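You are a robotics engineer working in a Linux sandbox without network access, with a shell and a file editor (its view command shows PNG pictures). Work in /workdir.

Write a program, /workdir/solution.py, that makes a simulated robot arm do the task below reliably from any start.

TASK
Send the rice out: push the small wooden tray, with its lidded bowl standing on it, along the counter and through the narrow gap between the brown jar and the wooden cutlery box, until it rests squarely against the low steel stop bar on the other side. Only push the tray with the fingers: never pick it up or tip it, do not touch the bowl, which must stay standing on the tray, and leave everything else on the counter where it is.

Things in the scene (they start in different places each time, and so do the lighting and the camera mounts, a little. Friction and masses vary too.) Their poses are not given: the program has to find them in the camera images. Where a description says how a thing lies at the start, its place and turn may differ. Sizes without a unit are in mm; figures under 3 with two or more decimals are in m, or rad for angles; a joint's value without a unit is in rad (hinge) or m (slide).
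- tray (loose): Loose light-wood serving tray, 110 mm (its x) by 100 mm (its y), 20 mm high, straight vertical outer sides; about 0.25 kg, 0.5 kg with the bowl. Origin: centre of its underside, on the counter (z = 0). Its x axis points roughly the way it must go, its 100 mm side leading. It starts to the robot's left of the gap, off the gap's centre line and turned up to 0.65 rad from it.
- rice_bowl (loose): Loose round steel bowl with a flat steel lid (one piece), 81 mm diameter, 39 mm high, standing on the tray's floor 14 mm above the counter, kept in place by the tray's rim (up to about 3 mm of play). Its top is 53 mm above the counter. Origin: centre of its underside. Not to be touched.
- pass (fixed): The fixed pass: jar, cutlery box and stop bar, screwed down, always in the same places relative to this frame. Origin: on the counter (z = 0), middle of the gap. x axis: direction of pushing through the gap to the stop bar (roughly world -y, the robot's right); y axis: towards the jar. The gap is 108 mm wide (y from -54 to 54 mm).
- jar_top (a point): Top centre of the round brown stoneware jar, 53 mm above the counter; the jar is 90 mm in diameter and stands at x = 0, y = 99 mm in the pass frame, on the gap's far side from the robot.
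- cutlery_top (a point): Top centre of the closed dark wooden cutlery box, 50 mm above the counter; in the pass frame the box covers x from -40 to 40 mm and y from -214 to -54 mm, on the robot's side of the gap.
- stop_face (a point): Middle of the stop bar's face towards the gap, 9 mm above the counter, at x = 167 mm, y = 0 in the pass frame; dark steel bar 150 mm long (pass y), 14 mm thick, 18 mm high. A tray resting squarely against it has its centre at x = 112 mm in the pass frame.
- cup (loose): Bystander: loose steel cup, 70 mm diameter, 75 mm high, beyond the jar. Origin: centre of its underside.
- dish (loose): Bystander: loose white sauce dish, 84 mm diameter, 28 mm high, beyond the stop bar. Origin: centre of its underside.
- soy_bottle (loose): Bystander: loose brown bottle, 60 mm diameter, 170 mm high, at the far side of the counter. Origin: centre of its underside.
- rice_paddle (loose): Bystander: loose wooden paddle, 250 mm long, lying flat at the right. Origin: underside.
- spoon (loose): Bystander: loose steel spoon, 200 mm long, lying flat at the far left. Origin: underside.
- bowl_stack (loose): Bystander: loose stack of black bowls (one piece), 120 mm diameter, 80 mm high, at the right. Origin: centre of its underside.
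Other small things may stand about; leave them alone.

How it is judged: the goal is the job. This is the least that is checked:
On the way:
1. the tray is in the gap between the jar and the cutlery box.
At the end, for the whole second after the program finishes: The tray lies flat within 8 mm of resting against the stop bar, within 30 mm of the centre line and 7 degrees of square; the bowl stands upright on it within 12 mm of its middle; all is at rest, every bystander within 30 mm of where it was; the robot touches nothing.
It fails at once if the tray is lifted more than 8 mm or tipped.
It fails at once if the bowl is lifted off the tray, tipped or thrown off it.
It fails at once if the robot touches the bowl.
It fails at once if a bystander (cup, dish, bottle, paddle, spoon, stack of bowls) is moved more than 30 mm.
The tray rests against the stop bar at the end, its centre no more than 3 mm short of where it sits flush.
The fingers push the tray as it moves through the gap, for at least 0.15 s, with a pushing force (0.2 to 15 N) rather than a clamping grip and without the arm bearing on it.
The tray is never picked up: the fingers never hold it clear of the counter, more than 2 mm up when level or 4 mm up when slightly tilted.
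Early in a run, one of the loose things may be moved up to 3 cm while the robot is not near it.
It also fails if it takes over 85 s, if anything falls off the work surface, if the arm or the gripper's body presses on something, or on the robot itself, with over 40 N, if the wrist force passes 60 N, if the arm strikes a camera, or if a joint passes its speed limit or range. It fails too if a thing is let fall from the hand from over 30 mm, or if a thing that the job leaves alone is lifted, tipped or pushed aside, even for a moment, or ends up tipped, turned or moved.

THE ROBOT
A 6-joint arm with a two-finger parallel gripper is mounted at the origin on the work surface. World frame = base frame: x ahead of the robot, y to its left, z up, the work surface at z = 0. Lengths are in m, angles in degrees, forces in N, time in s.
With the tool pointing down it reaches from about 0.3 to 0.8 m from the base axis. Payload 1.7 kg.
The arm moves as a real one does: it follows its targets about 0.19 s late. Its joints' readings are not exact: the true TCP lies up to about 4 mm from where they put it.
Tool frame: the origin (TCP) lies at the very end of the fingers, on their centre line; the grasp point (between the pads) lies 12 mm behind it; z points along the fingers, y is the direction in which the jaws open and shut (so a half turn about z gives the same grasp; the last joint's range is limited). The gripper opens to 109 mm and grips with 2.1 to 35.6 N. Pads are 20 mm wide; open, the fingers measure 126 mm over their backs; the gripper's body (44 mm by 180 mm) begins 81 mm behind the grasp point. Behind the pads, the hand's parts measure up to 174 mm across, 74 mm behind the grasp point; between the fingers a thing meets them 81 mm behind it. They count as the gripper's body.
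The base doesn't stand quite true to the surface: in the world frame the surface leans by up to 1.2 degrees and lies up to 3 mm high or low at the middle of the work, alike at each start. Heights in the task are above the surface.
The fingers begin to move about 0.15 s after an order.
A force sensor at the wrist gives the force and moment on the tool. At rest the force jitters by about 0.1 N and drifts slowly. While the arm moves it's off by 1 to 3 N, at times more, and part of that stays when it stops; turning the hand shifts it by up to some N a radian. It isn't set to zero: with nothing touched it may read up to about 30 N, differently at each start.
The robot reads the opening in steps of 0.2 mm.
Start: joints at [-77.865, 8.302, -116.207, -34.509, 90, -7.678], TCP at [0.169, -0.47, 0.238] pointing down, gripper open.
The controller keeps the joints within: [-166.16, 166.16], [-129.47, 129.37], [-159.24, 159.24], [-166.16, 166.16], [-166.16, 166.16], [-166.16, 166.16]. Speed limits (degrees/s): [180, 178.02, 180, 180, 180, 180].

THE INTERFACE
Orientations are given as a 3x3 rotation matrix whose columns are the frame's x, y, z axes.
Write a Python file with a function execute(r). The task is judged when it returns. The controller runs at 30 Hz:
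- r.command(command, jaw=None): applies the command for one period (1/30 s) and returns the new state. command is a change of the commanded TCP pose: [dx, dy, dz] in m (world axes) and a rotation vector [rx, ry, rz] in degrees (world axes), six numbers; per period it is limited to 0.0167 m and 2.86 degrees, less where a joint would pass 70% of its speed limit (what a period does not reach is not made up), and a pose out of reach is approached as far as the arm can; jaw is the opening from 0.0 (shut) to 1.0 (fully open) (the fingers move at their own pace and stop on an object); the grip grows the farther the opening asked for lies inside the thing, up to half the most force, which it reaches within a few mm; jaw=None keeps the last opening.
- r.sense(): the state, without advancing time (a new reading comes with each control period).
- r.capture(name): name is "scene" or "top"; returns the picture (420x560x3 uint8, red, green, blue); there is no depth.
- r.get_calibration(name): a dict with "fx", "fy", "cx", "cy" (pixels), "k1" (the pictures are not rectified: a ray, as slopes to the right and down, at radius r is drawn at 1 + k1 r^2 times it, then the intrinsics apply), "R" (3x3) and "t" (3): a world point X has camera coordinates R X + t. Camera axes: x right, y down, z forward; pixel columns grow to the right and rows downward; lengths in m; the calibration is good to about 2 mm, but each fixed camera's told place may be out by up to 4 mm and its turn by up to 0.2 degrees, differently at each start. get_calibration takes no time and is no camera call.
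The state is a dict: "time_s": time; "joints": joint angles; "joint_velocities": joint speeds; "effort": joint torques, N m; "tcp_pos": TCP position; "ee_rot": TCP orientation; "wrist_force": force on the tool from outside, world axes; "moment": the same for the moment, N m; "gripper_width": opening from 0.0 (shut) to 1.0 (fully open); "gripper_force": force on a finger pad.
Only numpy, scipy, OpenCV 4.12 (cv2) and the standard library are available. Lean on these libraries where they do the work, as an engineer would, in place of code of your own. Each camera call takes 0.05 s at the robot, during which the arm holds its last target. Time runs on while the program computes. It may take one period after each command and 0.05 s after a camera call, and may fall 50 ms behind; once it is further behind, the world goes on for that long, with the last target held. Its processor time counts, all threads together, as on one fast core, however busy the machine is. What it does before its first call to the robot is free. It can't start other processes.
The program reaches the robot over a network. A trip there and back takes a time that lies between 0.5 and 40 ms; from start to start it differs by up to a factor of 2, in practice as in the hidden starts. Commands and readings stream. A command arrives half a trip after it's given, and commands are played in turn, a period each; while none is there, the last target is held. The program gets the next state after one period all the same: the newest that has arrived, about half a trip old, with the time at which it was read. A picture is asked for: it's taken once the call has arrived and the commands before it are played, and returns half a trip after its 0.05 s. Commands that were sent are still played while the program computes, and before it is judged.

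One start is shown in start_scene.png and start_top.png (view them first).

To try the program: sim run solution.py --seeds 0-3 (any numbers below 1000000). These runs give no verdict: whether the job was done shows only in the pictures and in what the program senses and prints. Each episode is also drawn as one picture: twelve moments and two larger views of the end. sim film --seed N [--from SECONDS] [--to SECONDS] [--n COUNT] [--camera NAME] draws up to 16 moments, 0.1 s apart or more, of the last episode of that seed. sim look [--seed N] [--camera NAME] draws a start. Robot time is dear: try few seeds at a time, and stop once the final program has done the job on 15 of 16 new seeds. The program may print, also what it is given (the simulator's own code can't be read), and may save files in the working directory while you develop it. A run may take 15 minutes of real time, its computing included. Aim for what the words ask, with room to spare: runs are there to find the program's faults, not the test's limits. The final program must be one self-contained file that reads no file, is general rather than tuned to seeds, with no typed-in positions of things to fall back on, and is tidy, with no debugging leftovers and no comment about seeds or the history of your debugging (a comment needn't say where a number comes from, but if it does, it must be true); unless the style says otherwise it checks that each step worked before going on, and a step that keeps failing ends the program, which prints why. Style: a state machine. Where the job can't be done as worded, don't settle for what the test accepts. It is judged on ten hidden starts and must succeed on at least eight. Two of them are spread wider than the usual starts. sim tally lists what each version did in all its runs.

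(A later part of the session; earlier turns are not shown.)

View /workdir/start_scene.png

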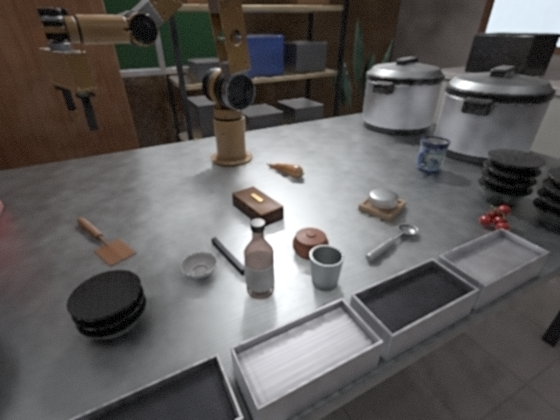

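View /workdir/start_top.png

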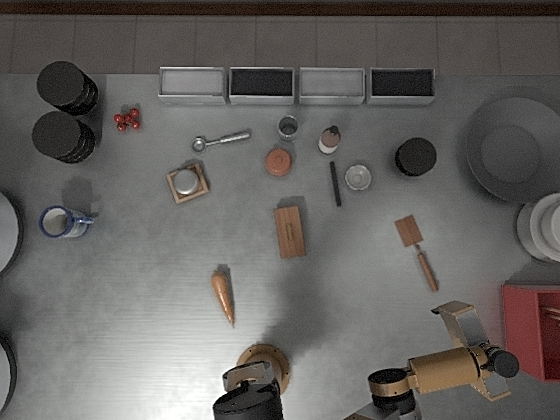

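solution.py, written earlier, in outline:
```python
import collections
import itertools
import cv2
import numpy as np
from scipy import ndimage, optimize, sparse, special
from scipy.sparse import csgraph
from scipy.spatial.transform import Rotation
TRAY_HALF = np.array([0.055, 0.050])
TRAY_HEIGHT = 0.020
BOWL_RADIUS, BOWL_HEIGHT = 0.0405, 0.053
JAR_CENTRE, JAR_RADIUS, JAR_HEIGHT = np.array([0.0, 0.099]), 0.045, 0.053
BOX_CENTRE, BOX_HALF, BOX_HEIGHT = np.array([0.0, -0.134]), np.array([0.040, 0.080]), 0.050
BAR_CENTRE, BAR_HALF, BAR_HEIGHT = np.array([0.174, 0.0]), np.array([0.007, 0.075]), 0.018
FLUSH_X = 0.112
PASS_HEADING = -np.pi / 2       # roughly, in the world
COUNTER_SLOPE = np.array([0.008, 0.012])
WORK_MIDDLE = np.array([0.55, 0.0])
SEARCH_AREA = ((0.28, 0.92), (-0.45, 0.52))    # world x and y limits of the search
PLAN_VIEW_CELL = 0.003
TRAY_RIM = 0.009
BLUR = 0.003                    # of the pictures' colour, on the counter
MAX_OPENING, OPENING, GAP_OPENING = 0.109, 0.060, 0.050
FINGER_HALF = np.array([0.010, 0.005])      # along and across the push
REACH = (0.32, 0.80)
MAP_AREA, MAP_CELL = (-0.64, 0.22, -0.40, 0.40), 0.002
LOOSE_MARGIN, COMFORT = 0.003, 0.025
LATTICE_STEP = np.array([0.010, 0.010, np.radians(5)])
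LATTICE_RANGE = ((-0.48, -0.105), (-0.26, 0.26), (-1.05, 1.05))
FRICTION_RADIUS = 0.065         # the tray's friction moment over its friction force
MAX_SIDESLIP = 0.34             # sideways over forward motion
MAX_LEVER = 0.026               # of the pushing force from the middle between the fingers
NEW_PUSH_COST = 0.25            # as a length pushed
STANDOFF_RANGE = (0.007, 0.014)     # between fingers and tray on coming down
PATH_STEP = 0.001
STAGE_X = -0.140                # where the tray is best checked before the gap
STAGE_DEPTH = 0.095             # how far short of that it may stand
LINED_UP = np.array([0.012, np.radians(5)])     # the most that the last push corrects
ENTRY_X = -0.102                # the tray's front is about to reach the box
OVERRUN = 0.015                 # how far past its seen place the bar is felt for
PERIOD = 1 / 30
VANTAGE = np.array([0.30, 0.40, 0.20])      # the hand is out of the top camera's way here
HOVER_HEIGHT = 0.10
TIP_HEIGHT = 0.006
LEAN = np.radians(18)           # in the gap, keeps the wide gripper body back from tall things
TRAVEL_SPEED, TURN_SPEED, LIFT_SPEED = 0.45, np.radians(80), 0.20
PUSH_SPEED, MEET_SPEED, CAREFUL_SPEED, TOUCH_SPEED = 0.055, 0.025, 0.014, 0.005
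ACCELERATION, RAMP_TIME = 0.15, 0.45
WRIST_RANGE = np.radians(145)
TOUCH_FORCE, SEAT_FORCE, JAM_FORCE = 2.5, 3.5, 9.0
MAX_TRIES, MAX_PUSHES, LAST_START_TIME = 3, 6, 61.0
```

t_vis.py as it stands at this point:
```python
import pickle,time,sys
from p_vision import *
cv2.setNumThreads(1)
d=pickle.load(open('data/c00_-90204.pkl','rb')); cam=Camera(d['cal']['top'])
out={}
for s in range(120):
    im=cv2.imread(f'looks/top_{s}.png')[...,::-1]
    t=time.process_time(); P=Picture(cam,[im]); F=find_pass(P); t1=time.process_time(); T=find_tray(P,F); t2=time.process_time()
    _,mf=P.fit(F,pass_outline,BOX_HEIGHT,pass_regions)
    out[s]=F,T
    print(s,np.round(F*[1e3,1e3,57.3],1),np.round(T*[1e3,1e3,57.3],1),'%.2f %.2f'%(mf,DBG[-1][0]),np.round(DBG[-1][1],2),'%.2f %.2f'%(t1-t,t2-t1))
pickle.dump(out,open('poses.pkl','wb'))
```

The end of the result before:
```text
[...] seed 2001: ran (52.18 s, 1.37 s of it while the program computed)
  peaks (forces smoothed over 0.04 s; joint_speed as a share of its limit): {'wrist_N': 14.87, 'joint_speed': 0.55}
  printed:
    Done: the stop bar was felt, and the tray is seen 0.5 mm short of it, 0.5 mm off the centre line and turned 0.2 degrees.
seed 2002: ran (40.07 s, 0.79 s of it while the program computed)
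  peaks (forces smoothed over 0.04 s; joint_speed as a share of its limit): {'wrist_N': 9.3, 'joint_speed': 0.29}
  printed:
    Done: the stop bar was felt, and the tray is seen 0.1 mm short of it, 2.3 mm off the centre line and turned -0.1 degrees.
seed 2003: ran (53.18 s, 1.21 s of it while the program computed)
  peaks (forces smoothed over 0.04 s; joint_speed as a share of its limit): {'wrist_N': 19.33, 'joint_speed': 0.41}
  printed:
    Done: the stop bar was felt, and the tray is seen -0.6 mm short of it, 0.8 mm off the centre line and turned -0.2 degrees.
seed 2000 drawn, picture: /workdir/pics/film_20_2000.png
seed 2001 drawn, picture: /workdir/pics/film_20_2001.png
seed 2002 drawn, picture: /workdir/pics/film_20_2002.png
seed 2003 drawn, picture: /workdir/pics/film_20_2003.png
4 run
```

```bash
cd /workdir; sim run solution.py --seeds 2004-2009 | grep -v drawn
```

View /workdir/pics/film_20_2001.png

```text
seed 2004: ran (37.58 s, 0.92 s of it while the program computed)
  peaks (forces smoothed over 0.04 s; joint_speed as a share of its limit): {'wrist_N': 12.09, 'joint_speed': 0.29}
  printed:
    Done: the stop bar was felt, and the tray is seen 0.5 mm short of it, 1.6 mm off the centre line and turned 0.2 degrees.
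seed 2005: ran (40.53 s, 0.87 s of it while the program computed)
  peaks (forces smoothed over 0.04 s; joint_speed as a share of its limit): {'wrist_N': 22.76, 'joint_speed': 0.54}
  printed:
    Done: the stop bar was felt, and the tray is seen 1.1 mm short of it, 2.0 mm off the centre line and turned -0.0 degrees.
seed 2006: ran (52.47 s, 1.27 s of it while the program computed)
  peaks (forces smoothed over 0.04 s; joint_speed as a share of its limit): {'wrist_N': 21.74, 'joint_speed': 0.59}
  printed:
    Done: the stop bar was felt, and the tray is seen 0.4 mm short of it, 0.8 mm off the centre line and turned -0.1 degrees.
seed 2007: ran (40.34 s, 0.92 s of it while the program computed)
  peaks (forces smoothed over 0.04 s; joint_speed as a share of its limit): {'wrist_N': 18.36, 'joint_speed': 0.63}
  printed:
    Done: the stop bar was felt, and the tray is seen 1.1 mm short of it, 2.3 mm off the centre line and turned -0.1 degrees.
seed 2008: ran (42.43 s, 0.83 s of it while the program computed)
  peaks (forces smoothed over 0.04 s; joint_speed as a share of its limit): {'wrist_N': 20.46, 'joint_speed': 0.65}
  printed:
    Done: the stop bar was felt, and the tray is seen -0.3 mm short of it, 1.1 mm off the centre line and turned 0.0 degrees.
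seed 2009: ran (41.73 s, 0.93 s of it while the program computed)
  peaks (forces smoothed over 0.04 s; joint_speed as a share of its limit): {'wrist_N': 11.51, 'joint_speed': 0.47}
  printed:
    Done: the stop bar was felt, and the tray is seen 0.6 mm short of it, 0.8 mm off the centre line and turned -0.3 degrees.
6 run
```

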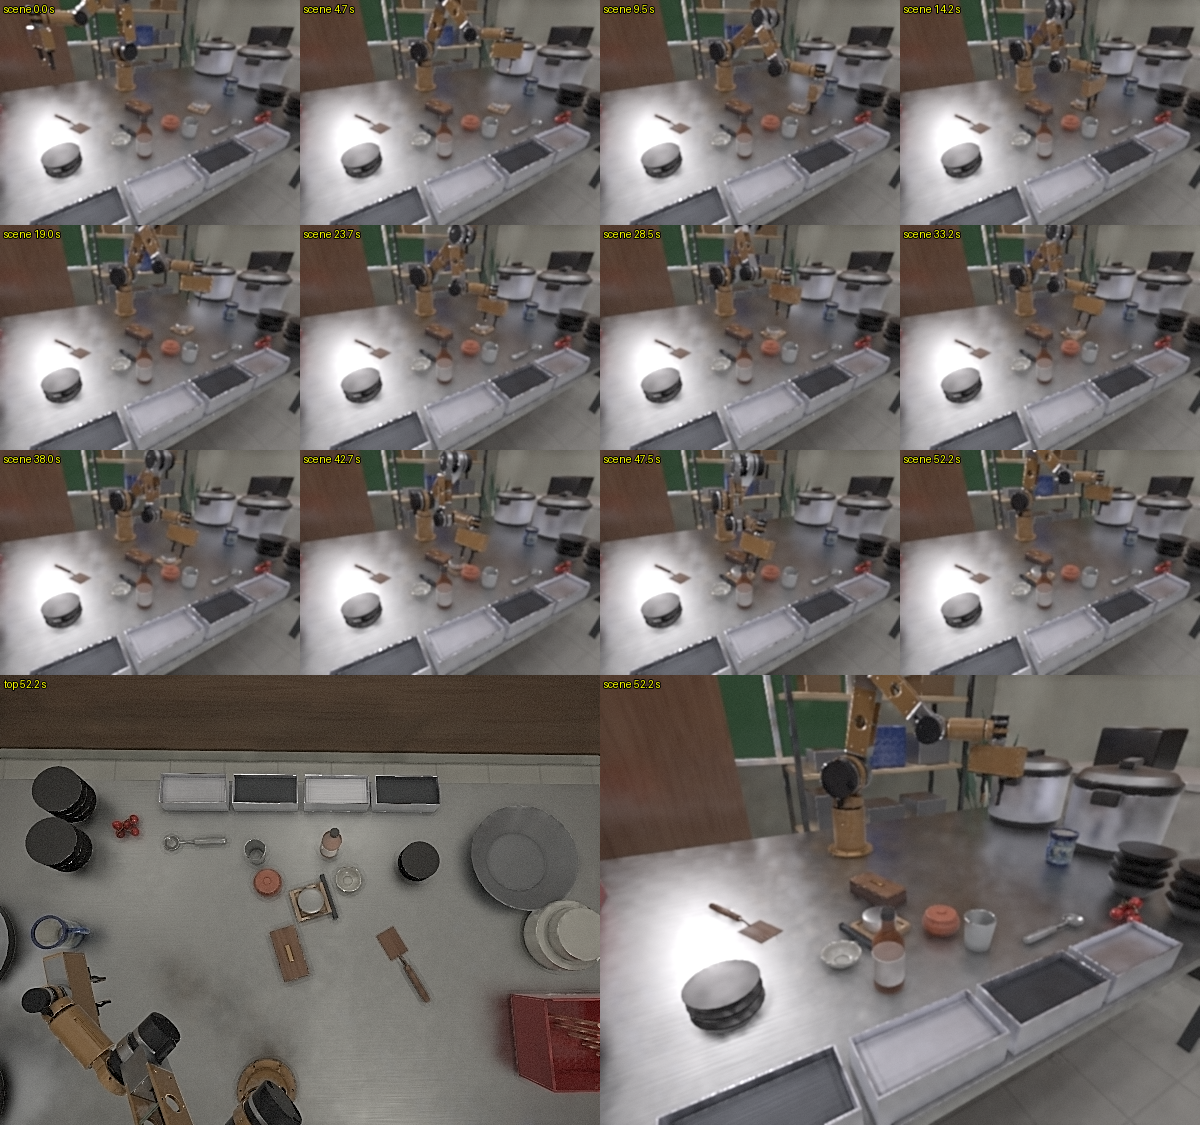

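```bash
cd /workdir; mkdir -p looks2; for s in $(seq 3000 3049) $(seq 700000 700049); do p=$(sim look --seed $s --camera top | awk '{print $2}'); mv $p looks2/$s.png; done
cat > t2.py <<'E'
import pickle,glob
import solution
from solution import *
cv2.setNumThreads(1)
d=pickle.load(open('data/c00_-90204.pkl','rb')); cam=Camera(d['cal']['top'])
rec=[]
for n in('search','fit'):
    def w(f):
        def g(*a): r=f(*a); rec.append(round(float(r[1]),2)); return r
        return g
    setattr(Picture,n,w(getattr(Picture,n)))
A=[]
for f in sorted(glob.glob('looks2/*.png')):
    s=f[7:-4];rec.clear()
    im=cv2.imread(f);P=Picture(cam,[im[...,::-1]]);F=find_pass(P);T=None if F is None else find_tray(P,F)
    if T is None: print(s,'NOT FOUND',rec);A.append(cv2.resize(im,(400,320)));continue
    R=Room(P,F,T);pp=search_pushes(R,T)
    v=cam.resample(im,from_frame(F,R.xy),0.).copy()
    v[R.clutter]=v[R.clutter]//2+np.uint8([0,0,127])
    px=lambda p:np.round((p-[MAP_AREA[0],MAP_AREA[2]])/MAP_CELL)[:,::-1].astype('i4')
    txt=''
    for fc,p in pp or []:
        cv2.polylines(v,[px(p[:,:2])],False,(0,255,0),1)
        cv2.polylines(v,[px(from_frame(p[-1],TRAY_HALF*[[1,1],[1,-1],[-1,-1],[-1,1]]))],True,(255,255,0),1)
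        so=landing_standoff(R,p[0],fc)
        for q in px(from_frame(p[0],finger_points(fc,so))): cv2.circle(v,tuple(q),1,(0,255,255),-1)
        txt+=' | f%d so%.0f land%.0f tray%.0f'%(fc,so*1e3,1e3*R.clearance(p[0],finger_points(fc,so))[0],1e3*R.clearance(p,TRAY_POINTS).min())
    print(s,np.round(T*[1e3,1e3,57.3]),rec[0],rec[2],rec[3],rec[5:],'BLOCKED'*int(R.lane_is_blocked()),txt or 'NOPLAN')
    v=np.ascontiguousarray(v.transpose(1,0,2)[::-1])[30:350,30:].copy();cv2.putText(v,s,(5,20),0,.7,(0,255,255),2);A.append(v)
for k in range(5): cv2.imwrite(f'dev/m{k}.png',np.vstack([np.hstack(A[20*k+i*5:20*k+i*5+5]) for i in range(4)]))
E
OMP_NUM_THREADS=1 python t2.py
```

View /workdir/dev/m0.png

```text
3000 [-216.   22.   16.] 0.87 0.25 0.64 [0.31, 0.48]   | f2 so14 land37 tray23 | f0 so14 land101 tray38
3001 [-350.   53.    7.] 0.87 0.26 0.67 [0.24, 0.41]   | f0 so14 land200 tray44
3002 [-284.   -5.   -6.] 0.89 0.2 0.67 [0.27, 0.43]   | f0 so14 land119 tray51
3003 [-274.  -76.   13.] 0.88 0.2 0.71 [0.29, 0.41]   | f0 so14 land154 tray22
3004 [-193.   37.   -1.] 0.83 0.27 0.57 [0.26, 0.45]   | f3 so14 land15 tray47
3005 [-221.   83.  -43.] 0.89 0.19 0.68 [0.32, 0.48]   | f0 so14 land45 tray43 | f3 so14 land52 tray43
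3006 [-358.  -37.   29.] 0.87 0.21 0.55 [0.29, 0.44]   | f0 so14 land181 tray55
3007 [-165.  -16.   -8.] 0.89 0.19 0.74 [0.31, 0.43]   | f2 so14 land42 tray74
3008 [-290. -128.   -7.] 0.88 0.22 0.67 [0.28, 0.45]   | f1 so14 land218 tray155 | f0 so14 land201 tray47
3009 [-183.  100.  -19.] 0.88 0.2 0.62 [0.25, 0.4]   | f3 so14 land29 tray61
3010 [-150.  -53.   30.] 0.87 0.24 0.66 [0.31, 0.48]   | f1 so14 land33 tray37 | f0 so14 land102 tray45
3011 [-341.   17.   14.] 0.9 0.19 0.65 [0.27, 0.43]   | f0 so14 land179 tray47
3012 [-252.   34.  -13.] 0.85 0.23 0.67 [0.25, 0.42]   | f0 so14 land35 tray46
3013 [-300.   35.  -16.] 0.85 0.33 0.67 [0.26, 0.44]   | f0 so14 land104 tray46
3014 [-454.   26.   23.] 0.88 0.27 0.69 [0.27, 0.45]   | f0 so14 land339 tray50
3015 [-148.   30.    9.] 0.89 0.19 0.62 [0.28, 0.41]   | f3 so14 land64 tray44
3016 [-402.   91.   21.] 0.89 0.24 0.67 [0.23, 0.41]   | f0 so14 land197 tray37
3017 [-195.  122.   19.] 0.88 0.26 0.66 [0.27, 0.47]   | f3 so12 land10 tray40
3018 [-221.  -34.   12.] 0.89 0.2 0.64 [0.31, 0.44]   | f0 so14 land167 tray44
3019 [-185.   60.  -14.] 0.84 0.33 0.66 [0.26, 0.42]   | f3 so14 land86 tray75
3020 [-155.  -36.    3.] 0.87 0.23 0.65 [0.26, 0.45]   | f1 so14 land70 tray31
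3021 [-433.  -81.   39.] 0.87 0.24 0.64 [0.26, 0.41]   | f0 so14 land118 tray49
3022 [-230. -161.   10.] 0.88 0.24 0.68 [0.29, 0.4]   | f1 so14 land138 tray105
3023 [-218. -101.  -32.] 0.89 0.22 0.73 [0.27, 0.47]   | f1 so14 land179 tray66
3024 [-139. -107.   14.] 0.87 0.27 0.73 [0.27, 0.46]   | f1 so14 land39 tray33
3025 [-180. -191.   13.] 0.85 0.29 0.6 [0.43, 0.57]   | f1 so14 land93 tray57
3026 [-406.  -69.   11.] 0.89 0.21 0.64 [0.27, 0.4]   | f0 so14 land198 tray51
3027 [-190.  -23.   -5.] 0.88 0.25 0.7 [0.26, 0.45]   | f1 so14 land115 tray71
3028 [-253. -104.   17.] 0.85 0.26 0.64 [0.28, 0.48] BLOCKED NOPLAN
3029 [-312.   79.   -6.] 0.89 0.21 0.72 [0.22, 0.38]   | f0 so14 land98 tray38
3030 [-323.  -32.    4.] 0.85 0.3 0.58 [0.3, 0.42]   | f0 so14 land144 tray49
3031 [-156.  -32.   15.] 0.87 0.27 0.75 [0.31, 0.49]   | f1 so14 land55 tray49 | f0 so14 land191 tray50
3032 [-258.  -42.   -7.] 0.87 0.2 0.77 [0.26, 0.46]   | f0 so14 land82 tray24
3033 [-181.   -1.   -3.] 0.87 0.24 0.67 [0.28, 0.48]   | f0 so14 land148 tray45
3034 [-130.    7.    5.] 0.9 0.2 0.71 [0.27, 0.42]   | f2 so14 land18 tray35
3035 [-349.  122.   -7.] 0.88 0.3 0.71 [0.26, 0.45]   | f0 so14 land73 tray45
3036 [-281.   67.  -23.] 0.87 0.18 0.63 [0.33, 0.48]   | f0 so14 land107 tray45
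3037 [-286. -143.  -10.] 0.88 0.21 0.68 [0.28, 0.46]   | f1 so14 land217 tray76 | f0 so14 land67 tray51
3038 [-269. -149.   22.] 0.9 0.23 0.77 [0.28, 0.47]   | f0 so14 land146 tray42 | f1 so14 land56 tray42
3039 [-154.   90.  -16.] 0.88 0.22 0.62 [0.28, 0.41]   | f3 so14 land14 tray45
3040 [-151. -137.   13.] 0.85 0.26 0.67 [0.34, 0.51]   | f1 so14 land54 tray47
3041 [-272. -143.   -4.] 0.86 0.23 0.68 [0.26, 0.43]   | f1 so14 land197 tray117
3042 [-349.  -23.  -16.] 0.88 0.22 0.64 [0.28, 0.46]   | f0 so14 land192 tray55
3043 [-369.  -86.   -7.] 0.89 0.24 0.65 [0.37, 0.53]   | f0 so14 land173 tray46
3044 [-201. -178.    8.] 0.9 0.18 0.66 [0.28, 0.48]   | f1 so14 land74 tray36
3045 [-240.   19.   -9.] 0.87 0.22 0.6 [0.28, 0.44]   | f0 so14 land68 tray44
3046 [-138.  -36.   -8.] 0.85 0.25 0.71 [0.27, 0.45]   | f1 so14 land68 tray43
3047 [-438.  -77.  -11.] 0.89 0.27 0.7 [0.31, 0.51]   | f0 so14 land113 tray54
3048 [-131. -114.    6.] 0.9 0.19 0.74 [0.26, 0.42]   | f1 so14 land43 tray31
3049 [-178.  -85.   -9.] 0.88 0.3 0.71 [0.29, 0.49]   | f1 so14 land50 tray52
700000 [-262.  -30.    6.] 0.87 0.21 0.64 [0.31, 0.47]   | f0 so14 land133 tray47
700001 [-148.  -45.  -14.] 0.89 0.2 0.7 [0.3, 0.46]   | f1 so14 land84 tray42
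700002 [-221. -159.   31.] 0.86 0.27 0.68 [0.26, 0.46]   | f0 so14 land220 tray41 | f1 so14 land52 tray41
700003 [-149.  -28.   15.] 0.88 0.21 0.65 [0.27, 0.44]   | f1 so14 land49 tray43 | f0 so14 land62 tray43
700004 [-236.  -59.   -1.] 0.87 0.19 0.67 [0.31, 0.46]   | f1 so14 land157 tray122
700005 [-239.   13.    8.] 0.89 0.25 0.7 [0.28, 0.47]   | f0 so14 land107 tray56
700006 [-218.   -4.  -12.] 0.88 0.23 0.71 [0.28, 0.49]   | f0 so14 land154 tray55
700007 [-354.  144.    4.] 0.89 0.24 0.65 [0.26, 0.44]   | f0 so14 land60 tray37 | f3 so14 land67 tray44
700008 [-378.  -47.   -6.] 0.85 0.28 0.67 [0.3, 0.51]   | f0 so14 land155 tray54
700009 [-302. -103.   10.] 0.89 0.22 0.71 [0.25, 0.46]   | f0 so14 land255 tray27
700010 [-331.  -97.   -4.] 0.86 0.23 0.69 [0.28, 0.46]   | f1 so14 land139 tray151 | f0 so14 land152 tray47
700011 [-342.   70.   -9.] 0.88 0.26 0.69 [0.29, 0.46]   | f0 so14 land175 tray46
700012 [-170.   -0.  -20.] 0.9 0.24 0.72 [0.27, 0.46]   | f2 so14 land56 tray78 | f0 so14 land86 tray45
700013 [-224.   75.   -2.] 0.88 0.22 0.65 [0.26, 0.44]   | f3 so14 land13 tray47
700014 [-340.  -78.    1.] 0.86 0.31 0.69 [0.26, 0.46]   | f0 so14 land130 tray45
700015 [-432.  -45.    9.] 0.88 0.22 0.6 [0.27, 0.45]   | f0 so14 land121 tray49
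700016 [-183. -105.  -15.] 0.87 0.27 0.66 [0.26, 0.46]   | f1 so14 land121 tray49
700017 [-134.   -3.  -30.] 0.87 0.21 0.68 [0.3, 0.49]   | f3 so14 land30 tray52 | f1 so14 land92 tray49
700018 [-334.   83.  -30.] 0.89 0.22 0.61 [0.27, 0.42]   | f0 so14 land29 tray50
700019 [-184.   35.  -22.] 0.89 0.29 0.66 [0.26, 0.42]   | f0 so14 land93 tray48 | f3 so14 land50 tray48
700020 [-462.  -94.    4.] 0.9 0.21 0.69 [0.28, 0.44]   | f0 so14 land207 tray48
700021 [-143.   -6.   12.] 0.88 0.25 0.72 [0.25, 0.39]   | f0 so14 land118 tray20
700022 [-373.   17.    9.] 0.87 0.29 0.69 [0.28, 0.4]   | f0 so14 land158 tray48
700023 [-252.  -56.  -14.] 0.88 0.28 0.64 [0.28, 0.43]   | f1 so14 land64 tray98 | f0 so14 land136 tray47
700024 [-198.   37.  -14.] 0.9 0.2 0.68 [0.3, 0.46]   | f3 so14 land39 tray70
700025 [-360.   88.   11.] 0.89 0.23 0.7 [0.25, 0.43]   | f3 so14 land71 tray91 | f0 so14 land110 tray44
700026 [-134.   12.   -9.] 0.87 0.21 0.67 [0.27, 0.44]   | f2 so14 land18 tray41
700027 [-216.   -4.  -17.] 0.86 0.21 0.73 [0.26, 0.42]   | f0 so14 land154 tray33
700028 [-288.   63.  -24.] 0.88 0.28 0.69 [0.25, 0.42]   | f0 so14 land122 tray52
700029 [-348.   66.  -30.] 0.87 0.3 0.72 [0.25, 0.48]   | f0 so14 land162 tray53
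700030 [-228.   41.   -8.] 0.86 0.22 0.67 [0.25, 0.41]   | f0 so14 land119 tray32
700031 [-258. -106.   11.] 0.9 0.22 0.72 [0.28, 0.43]   | f0 so14 land149 tray52 | f1 so14 land66 tray52
700032 [-189.  -26.  -19.] 0.87 0.24 0.59 [0.32, 0.5]   | f1 so14 land133 tray71 | f0 so14 land167 tray44
700033 [-277. -123.   -8.] 0.87 0.28 0.7 [0.35, 0.53]   | f1 so14 land206 tray102 | f0 so14 land112 tray50
700034 [-327.   10.   -2.] 0.9 0.24 0.7 [0.24, 0.42]   | f0 so14 land154 tray54
700035 [-428.  -34.   -6.] 0.88 0.23 0.73 [0.28, 0.44]   | f0 so14 land233 tray54
700036 [-232.  -70.    1.] 0.87 0.21 0.64 [0.3, 0.48]   | f1 so14 land150 tray136 | f0 so14 land240 tray46
700037 [-362.  -36.   -0.] 0.88 0.23 0.61 [0.28, 0.47]   | f0 so14 land196 tray48
700038 [-311.  -58.   29.] 0.88 0.27 0.71 [0.24, 0.4]   | f0 so14 land200 tray47
700039 [-287.  -91.   31.] 0.88 0.2 0.66 [0.29, 0.47]   | f0 so14 land204 tray51
700040 [-375.  -55.   16.] 0.86 0.28 0.64 [0.26, 0.46]   | f0 so14 land187 tray50
700041 [-192.   51.  -25.] 0.86 0.27 0.68 [0.25, 0.41]   | f0 so14 land155 tray41 | f3 so14 land50 tray41
700042 [-360.   47.    5.] 0.87 0.25 0.61 [0.27, 0.44]   | f0 so14 land129 tray45
700043 [-224.  -23.  -33.] 0.88 0.22 0.71 [0.28, 0.51]   | f1 so14 land186 tray91 | f0 so14 land184 tray48
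700044 [-265. -132.   -5.] 0.9 0.18 0.68 [0.29, 0.49]   | f1 so14 land49 tray57
700045 [-138.   -9.  -16.] 0.85 0.34 0.62 [0.28, 0.41]   | f2 so14 land21 tray51
700046 [-440.   87.  -28.] 0.86 0.3 0.6 [0.31, 0.46]   | f0 so14 land91 tray44
700047 [-284.  -34.    4.] 0.89 0.28 0.68 [0.27, 0.47]   | f0 so14 land158 tray50
700048 [-223.   62.   11.] 0.88 0.27 0.72 [0.26, 0.43]   | f3 so14 land91 tray108
700049 [-435.  -36.  -15.] 0.89 0.19 0.67 [0.29, 0.44]   | f0 so14 land183 tray51
```

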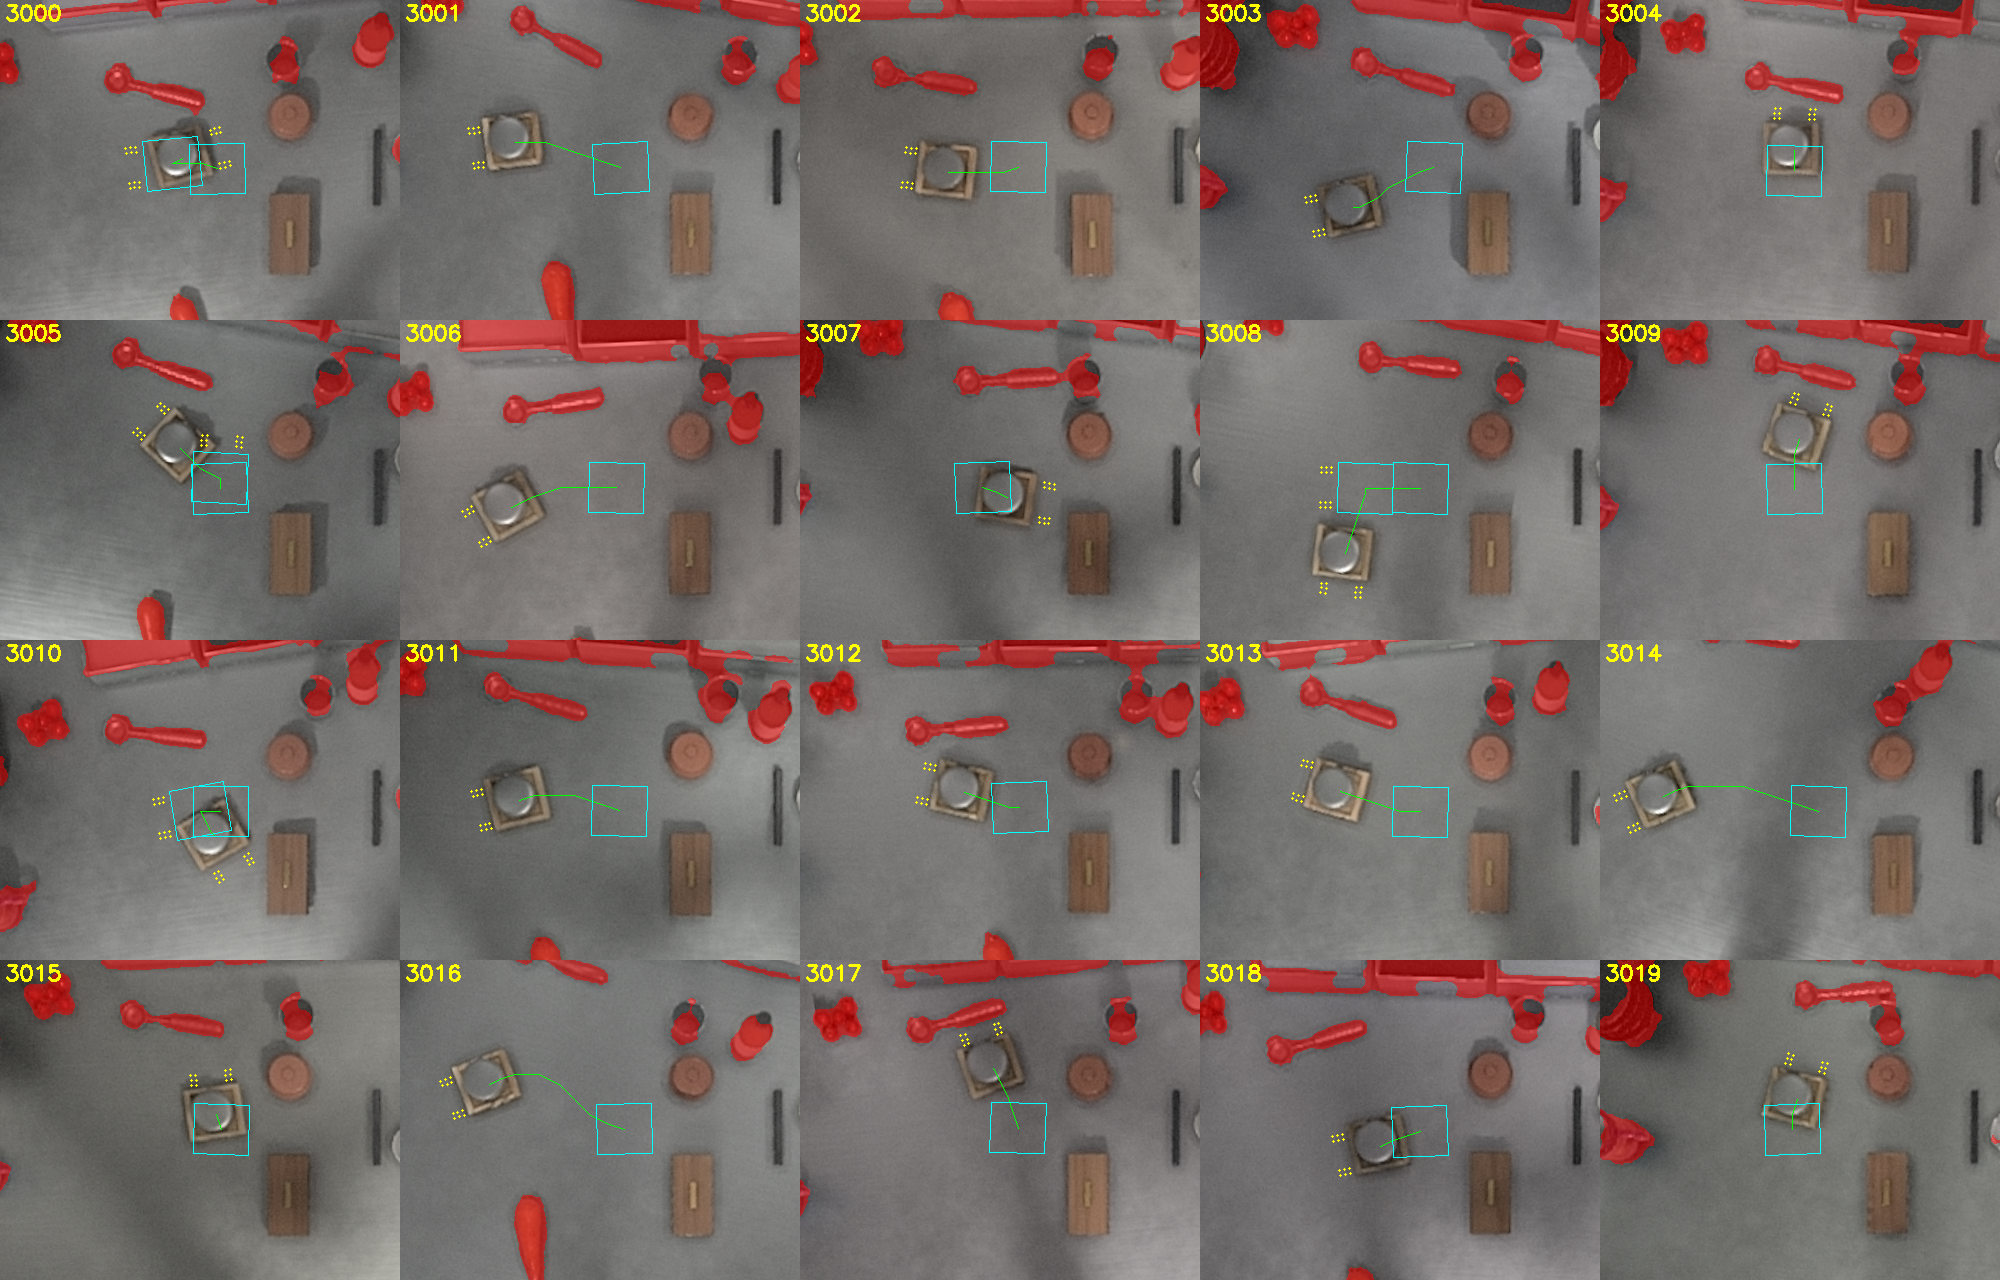

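View /workdir/dev/m1.png

View /workdir/looks2/3028.png

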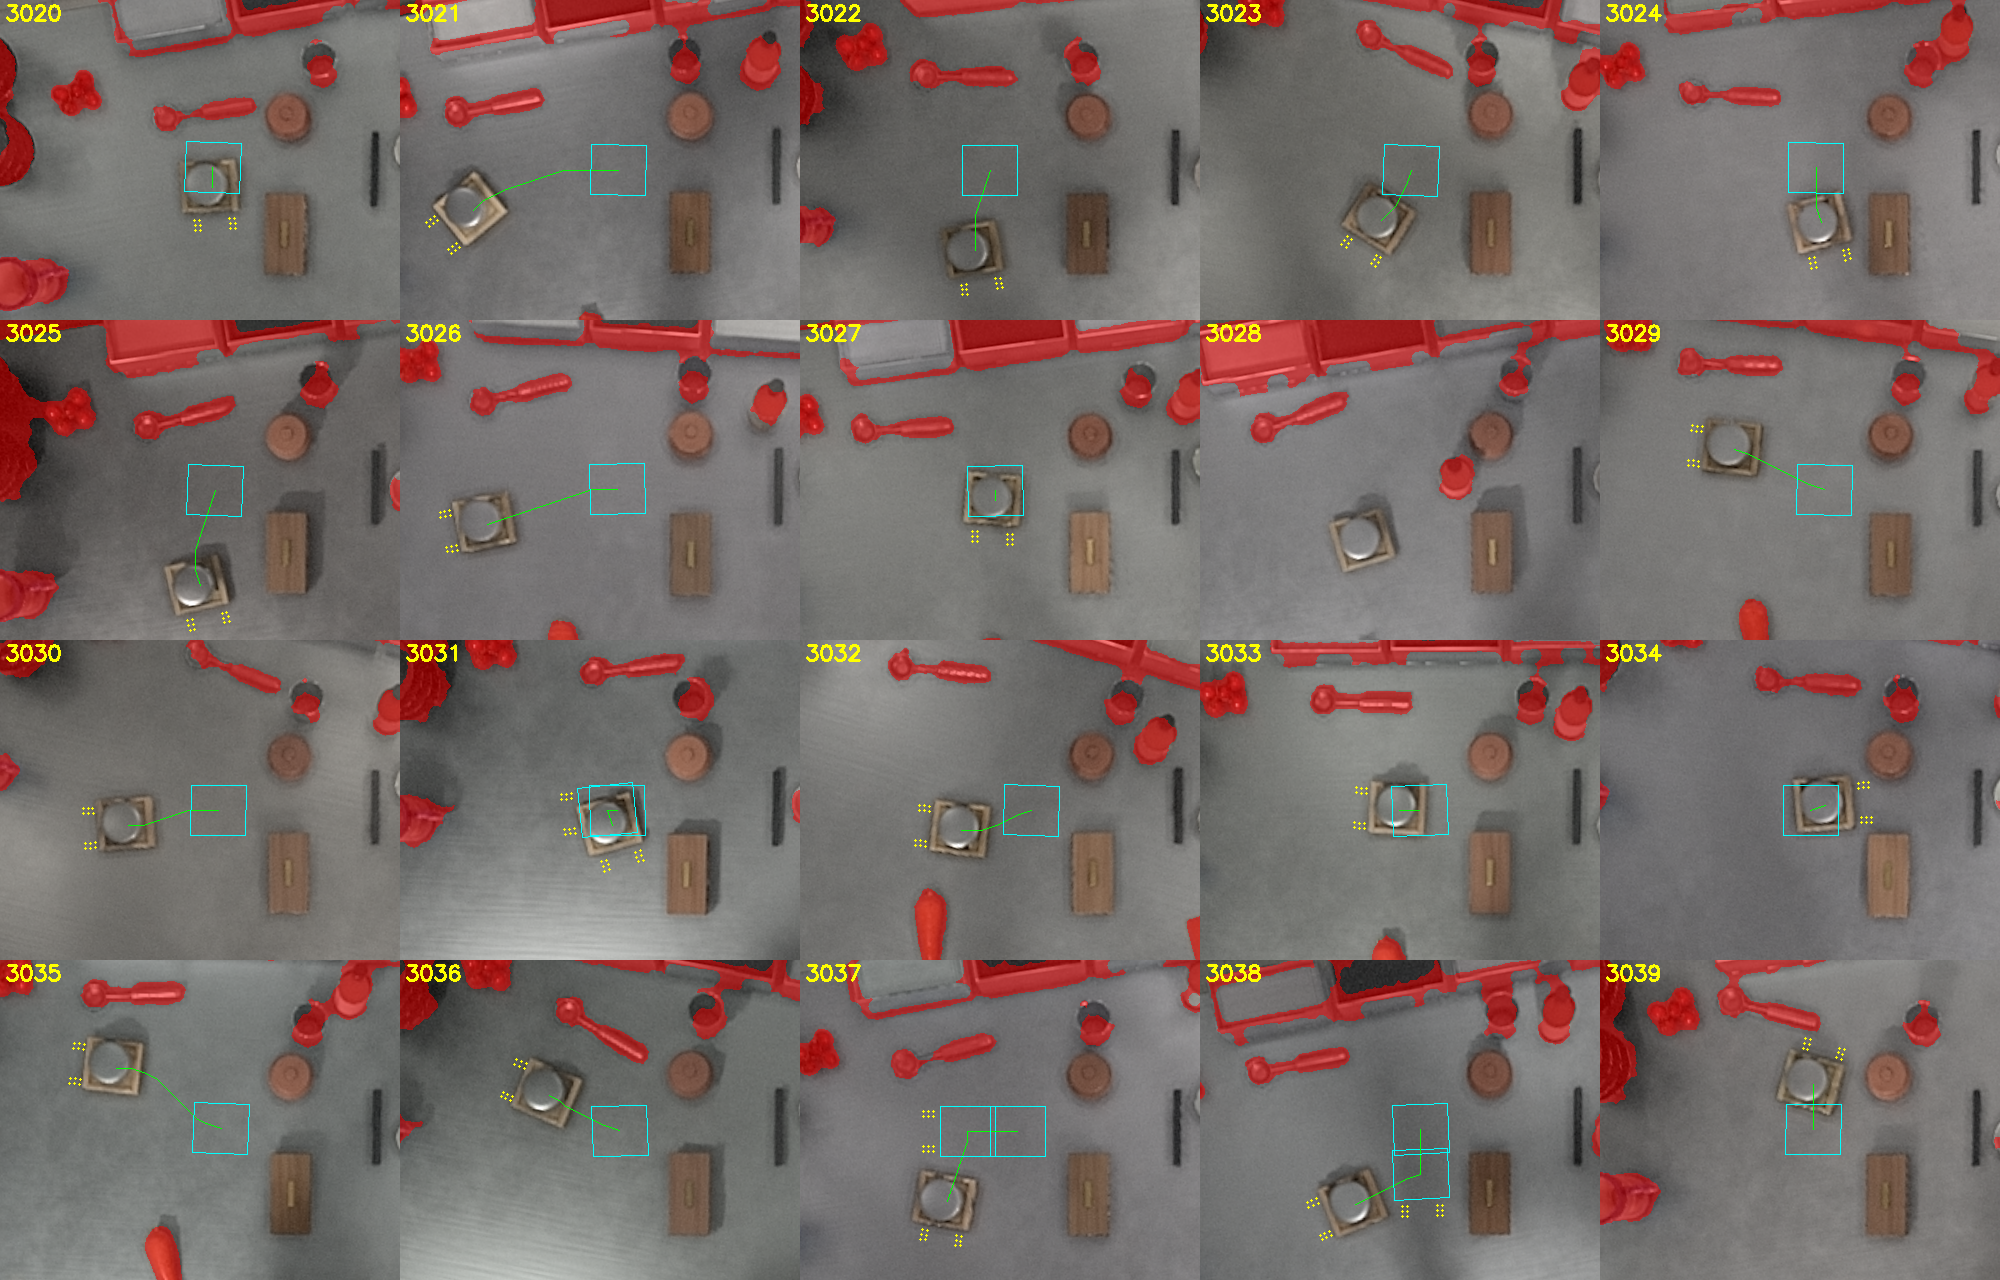

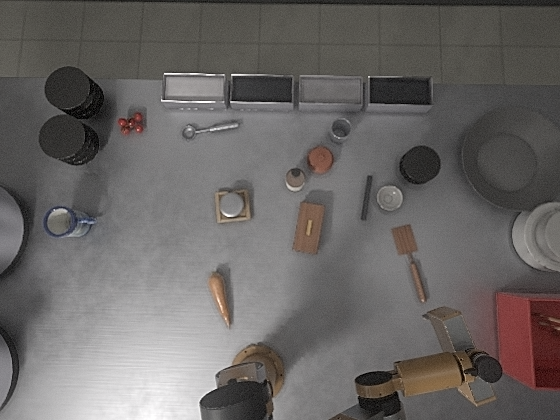

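```bash
cd /workdir; sim run solution.py --seeds 2010-2015 | grep -v drawn; sim tally; python - <<'E'
import glob,cv2,numpy as np
A=[]
for s in range(2000,2016):
    im=cv2.imread(glob.glob(f'pics/film_*_{s}.png')[0])[675:,:600][110:310,200:440]
    im=cv2.resize(im,None,fx=2,fy=2,interpolation=cv2.INTER_CUBIC);cv2.putText(im,str(s),(5,20),0,.7,(0,255,255),2);A.append(im)
cv2.imwrite('dev/ends.png',np.vstack([np.hstack(A[i:i+4]) for i in range(0,16,4)]))
E
grep -n -i -E "seed|debug|dbg|pickle|open\(" solution.py
```

View /workdir/dev/ends.png

```text
seed 2010: ran (41.36 s, 0.81 s of it while the program computed)
  peaks (forces smoothed over 0.04 s; joint_speed as a share of its limit): {'wrist_N': 7.15, 'joint_speed': 0.57}
  printed:
    Done: the stop bar was felt, and the tray is seen 0.8 mm short of it, 1.5 mm off the centre line and turned -0.0 degrees.
seed 2011: ran (27.31 s, 0.35 s of it while the program computed)
  peaks (forces smoothed over 0.04 s; joint_speed as a share of its limit): {'wrist_N': 7.77, 'joint_speed': 0.29}
  printed:
    Done: the stop bar was felt, and the tray is seen 0.4 mm short of it, 2.3 mm off the centre line and turned 1.1 degrees.
seed 2012: ran (41.58 s, 0.92 s of it while the program computed)
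  peaks (forces smoothed over 0.04 s; joint_speed as a share of its limit): {'wrist_N': 19.99, 'joint_speed': 0.62}
  printed:
    Done: the stop bar was felt, and the tray is seen 0.1 mm short of it, 1.2 mm off the centre line and turned -0.0 degrees.
seed 2013: ran (40.42 s, 0.91 s of it while the program computed)
  peaks (forces smoothed over 0.04 s; joint_speed as a share of its limit): {'wrist_N': 12.16, 'joint_speed': 0.29}
  printed:
    Done: the stop bar was felt, and the tray is seen -0.9 mm short of it, 2.5 mm off the centre line and turned -0.6 degrees.
seed 2014: ran (41.74 s, 0.87 s of it while the program computed)
  peaks (forces smoothed over 0.04 s; joint_speed as a share of its limit): {'wrist_N': 7.14, 'joint_speed': 0.31}
  printed:
    Done: the stop bar was felt, and the tray is seen 0.6 mm short of it, 2.1 mm off the centre line and turned -0.5 degrees.
seed 2015: ran (39.39 s, 0.63 s of it while the program computed)
  peaks (forces smoothed over 0.04 s; joint_speed as a share of its limit): {'wrist_N': 13.44, 'joint_speed': 0.29}
  printed:
    Done: the stop bar was felt, and the tray is seen -1.2 mm short of it, 1.3 mm off the centre line and turned -0.6 degrees.
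6 run
version 1, cap.py: 2 runs, on seeds 0-1; peak wrist force 0 N, highest fall 0 mm, largest shift of a thing to be left alone 0 mm
version 2, e1.py: 1 runs, on seeds 24; peak wrist force 28 N, highest fall 0 mm, largest shift of a thing to be left alone 0 mm
version 3, dbg.py: 3 runs, on seeds 1-3; peak wrist force 12 N, highest fall 0 mm, largest shift of a thing to be left alone 0 mm
version 4, dbg.py: 3 runs, on seeds 1,5,77; peak wrist force 20 N, highest fall 0 mm, largest shift of a thing to be left alone 0 mm
version 5, dbg.py: 5 runs, on seeds 0,8,32,55,72; peak wrist force 19 N, highest fall 0 mm, largest shift of a thing to be left alone 0 mm
version 6, f1.py: 1 runs, on seeds 3; peak wrist force 21 N, highest fall 0 mm, largest shift of a thing to be left alone 0 mm
version 7, f2.py: 1 runs, on seeds 2; peak wrist force 13 N, highest fall 0 mm, largest shift of a thing to be left alone 0 mm
version 8, solution.py as it stands: 16 runs, on seeds 2000-2015; peak wrist force 23 N, highest fall 0 mm, largest shift of a thing to be left alone 0 mm
```

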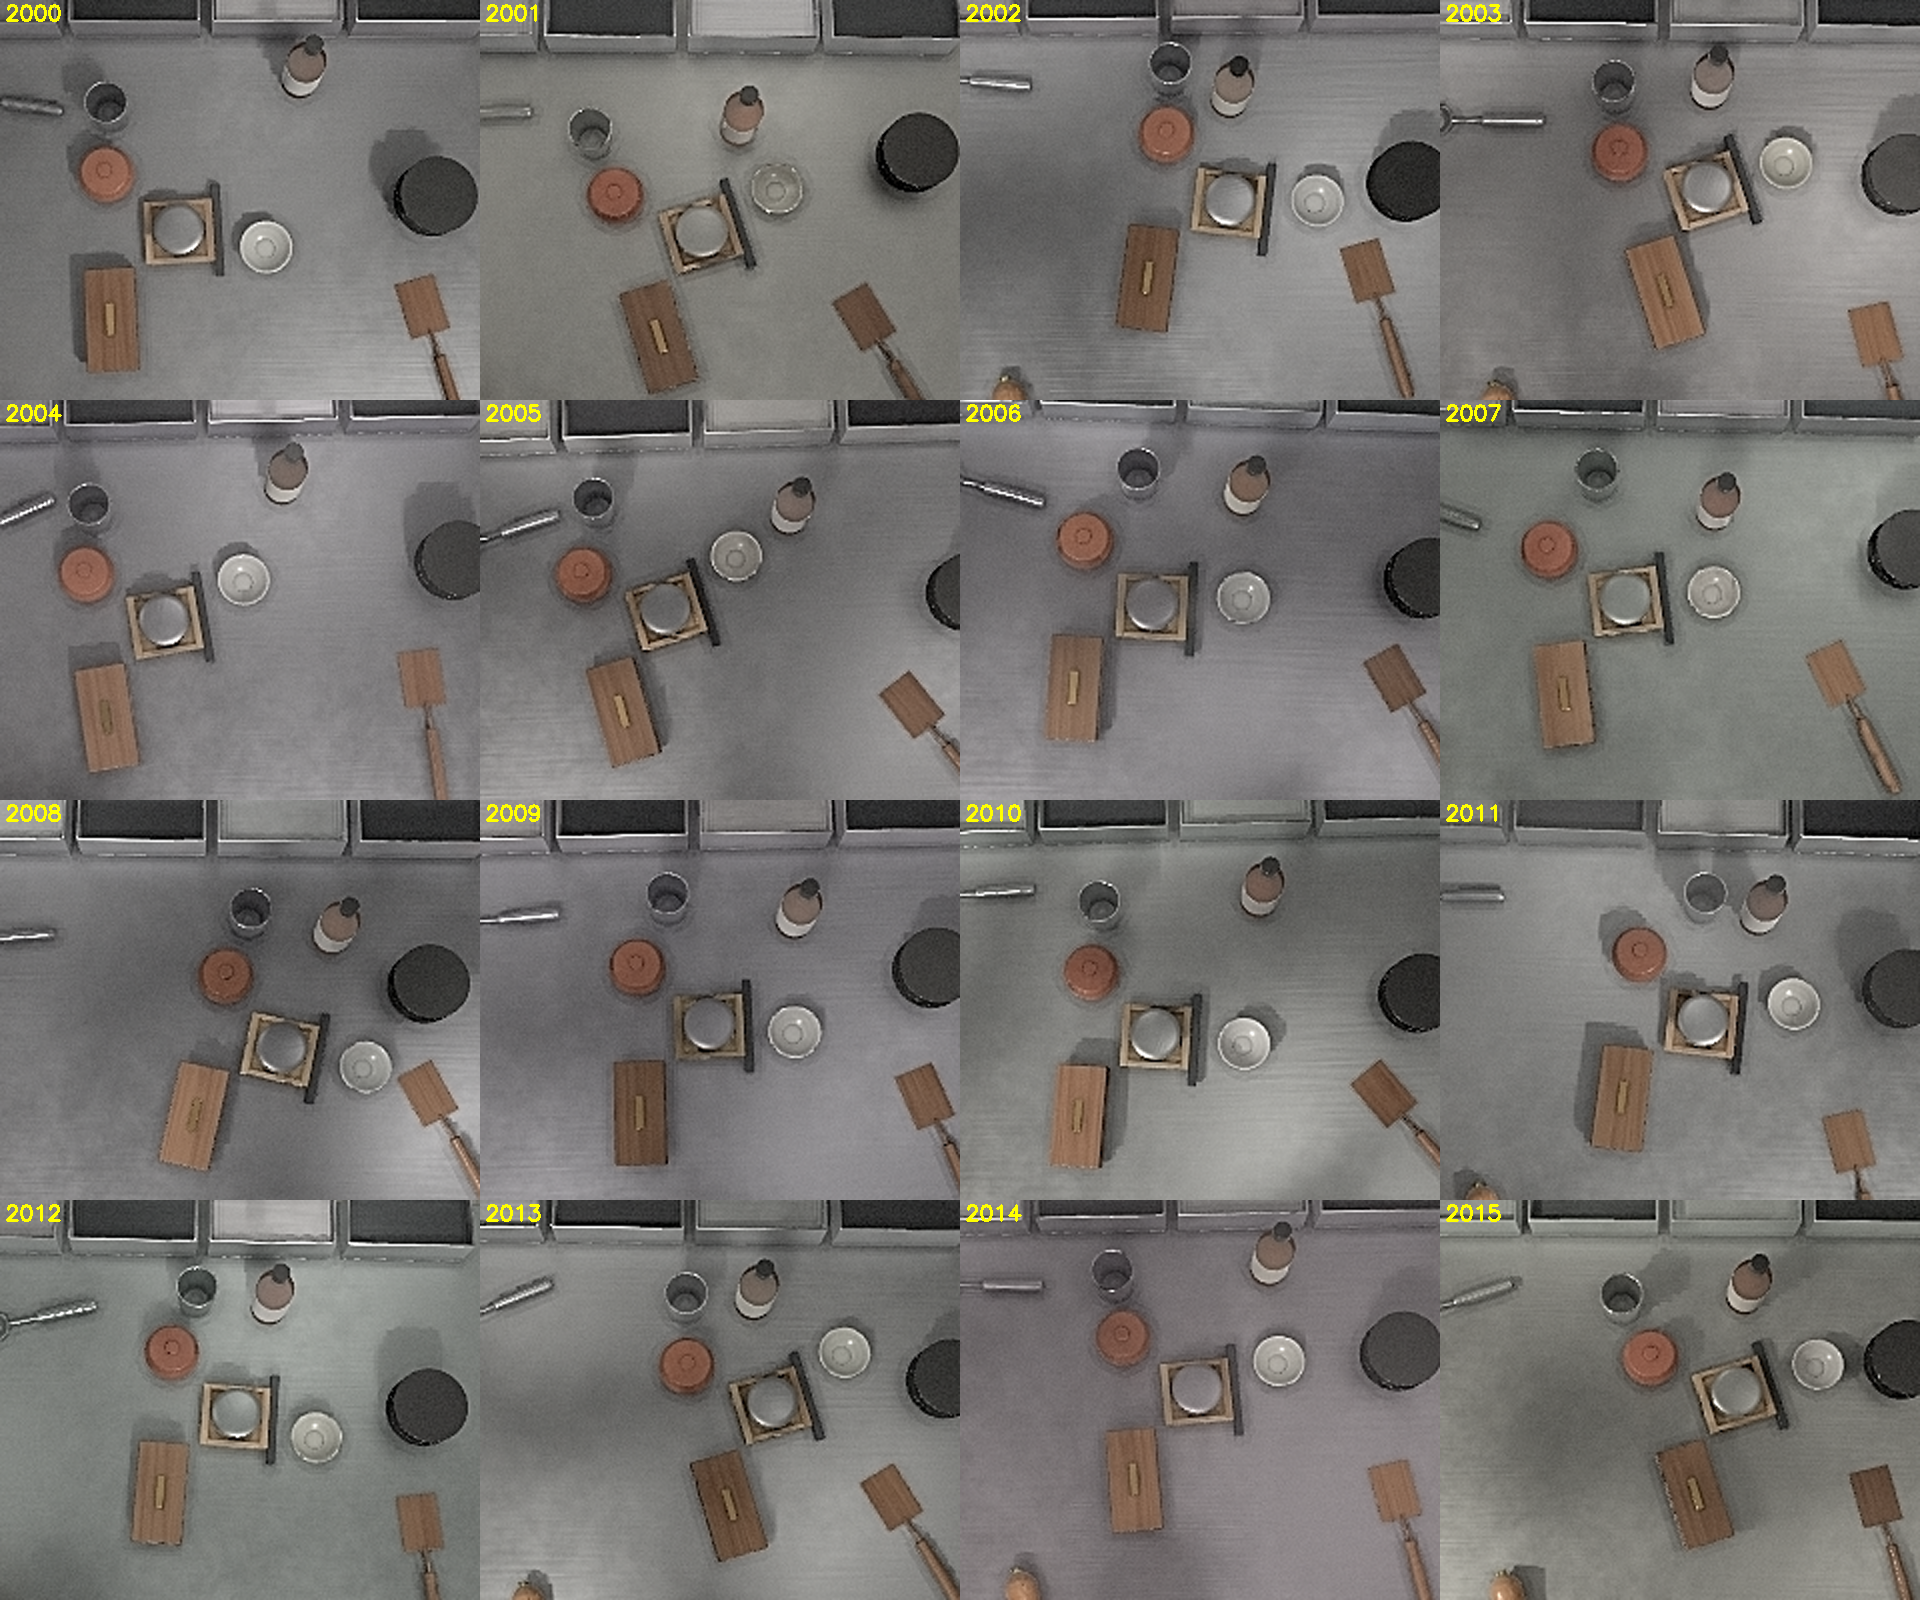

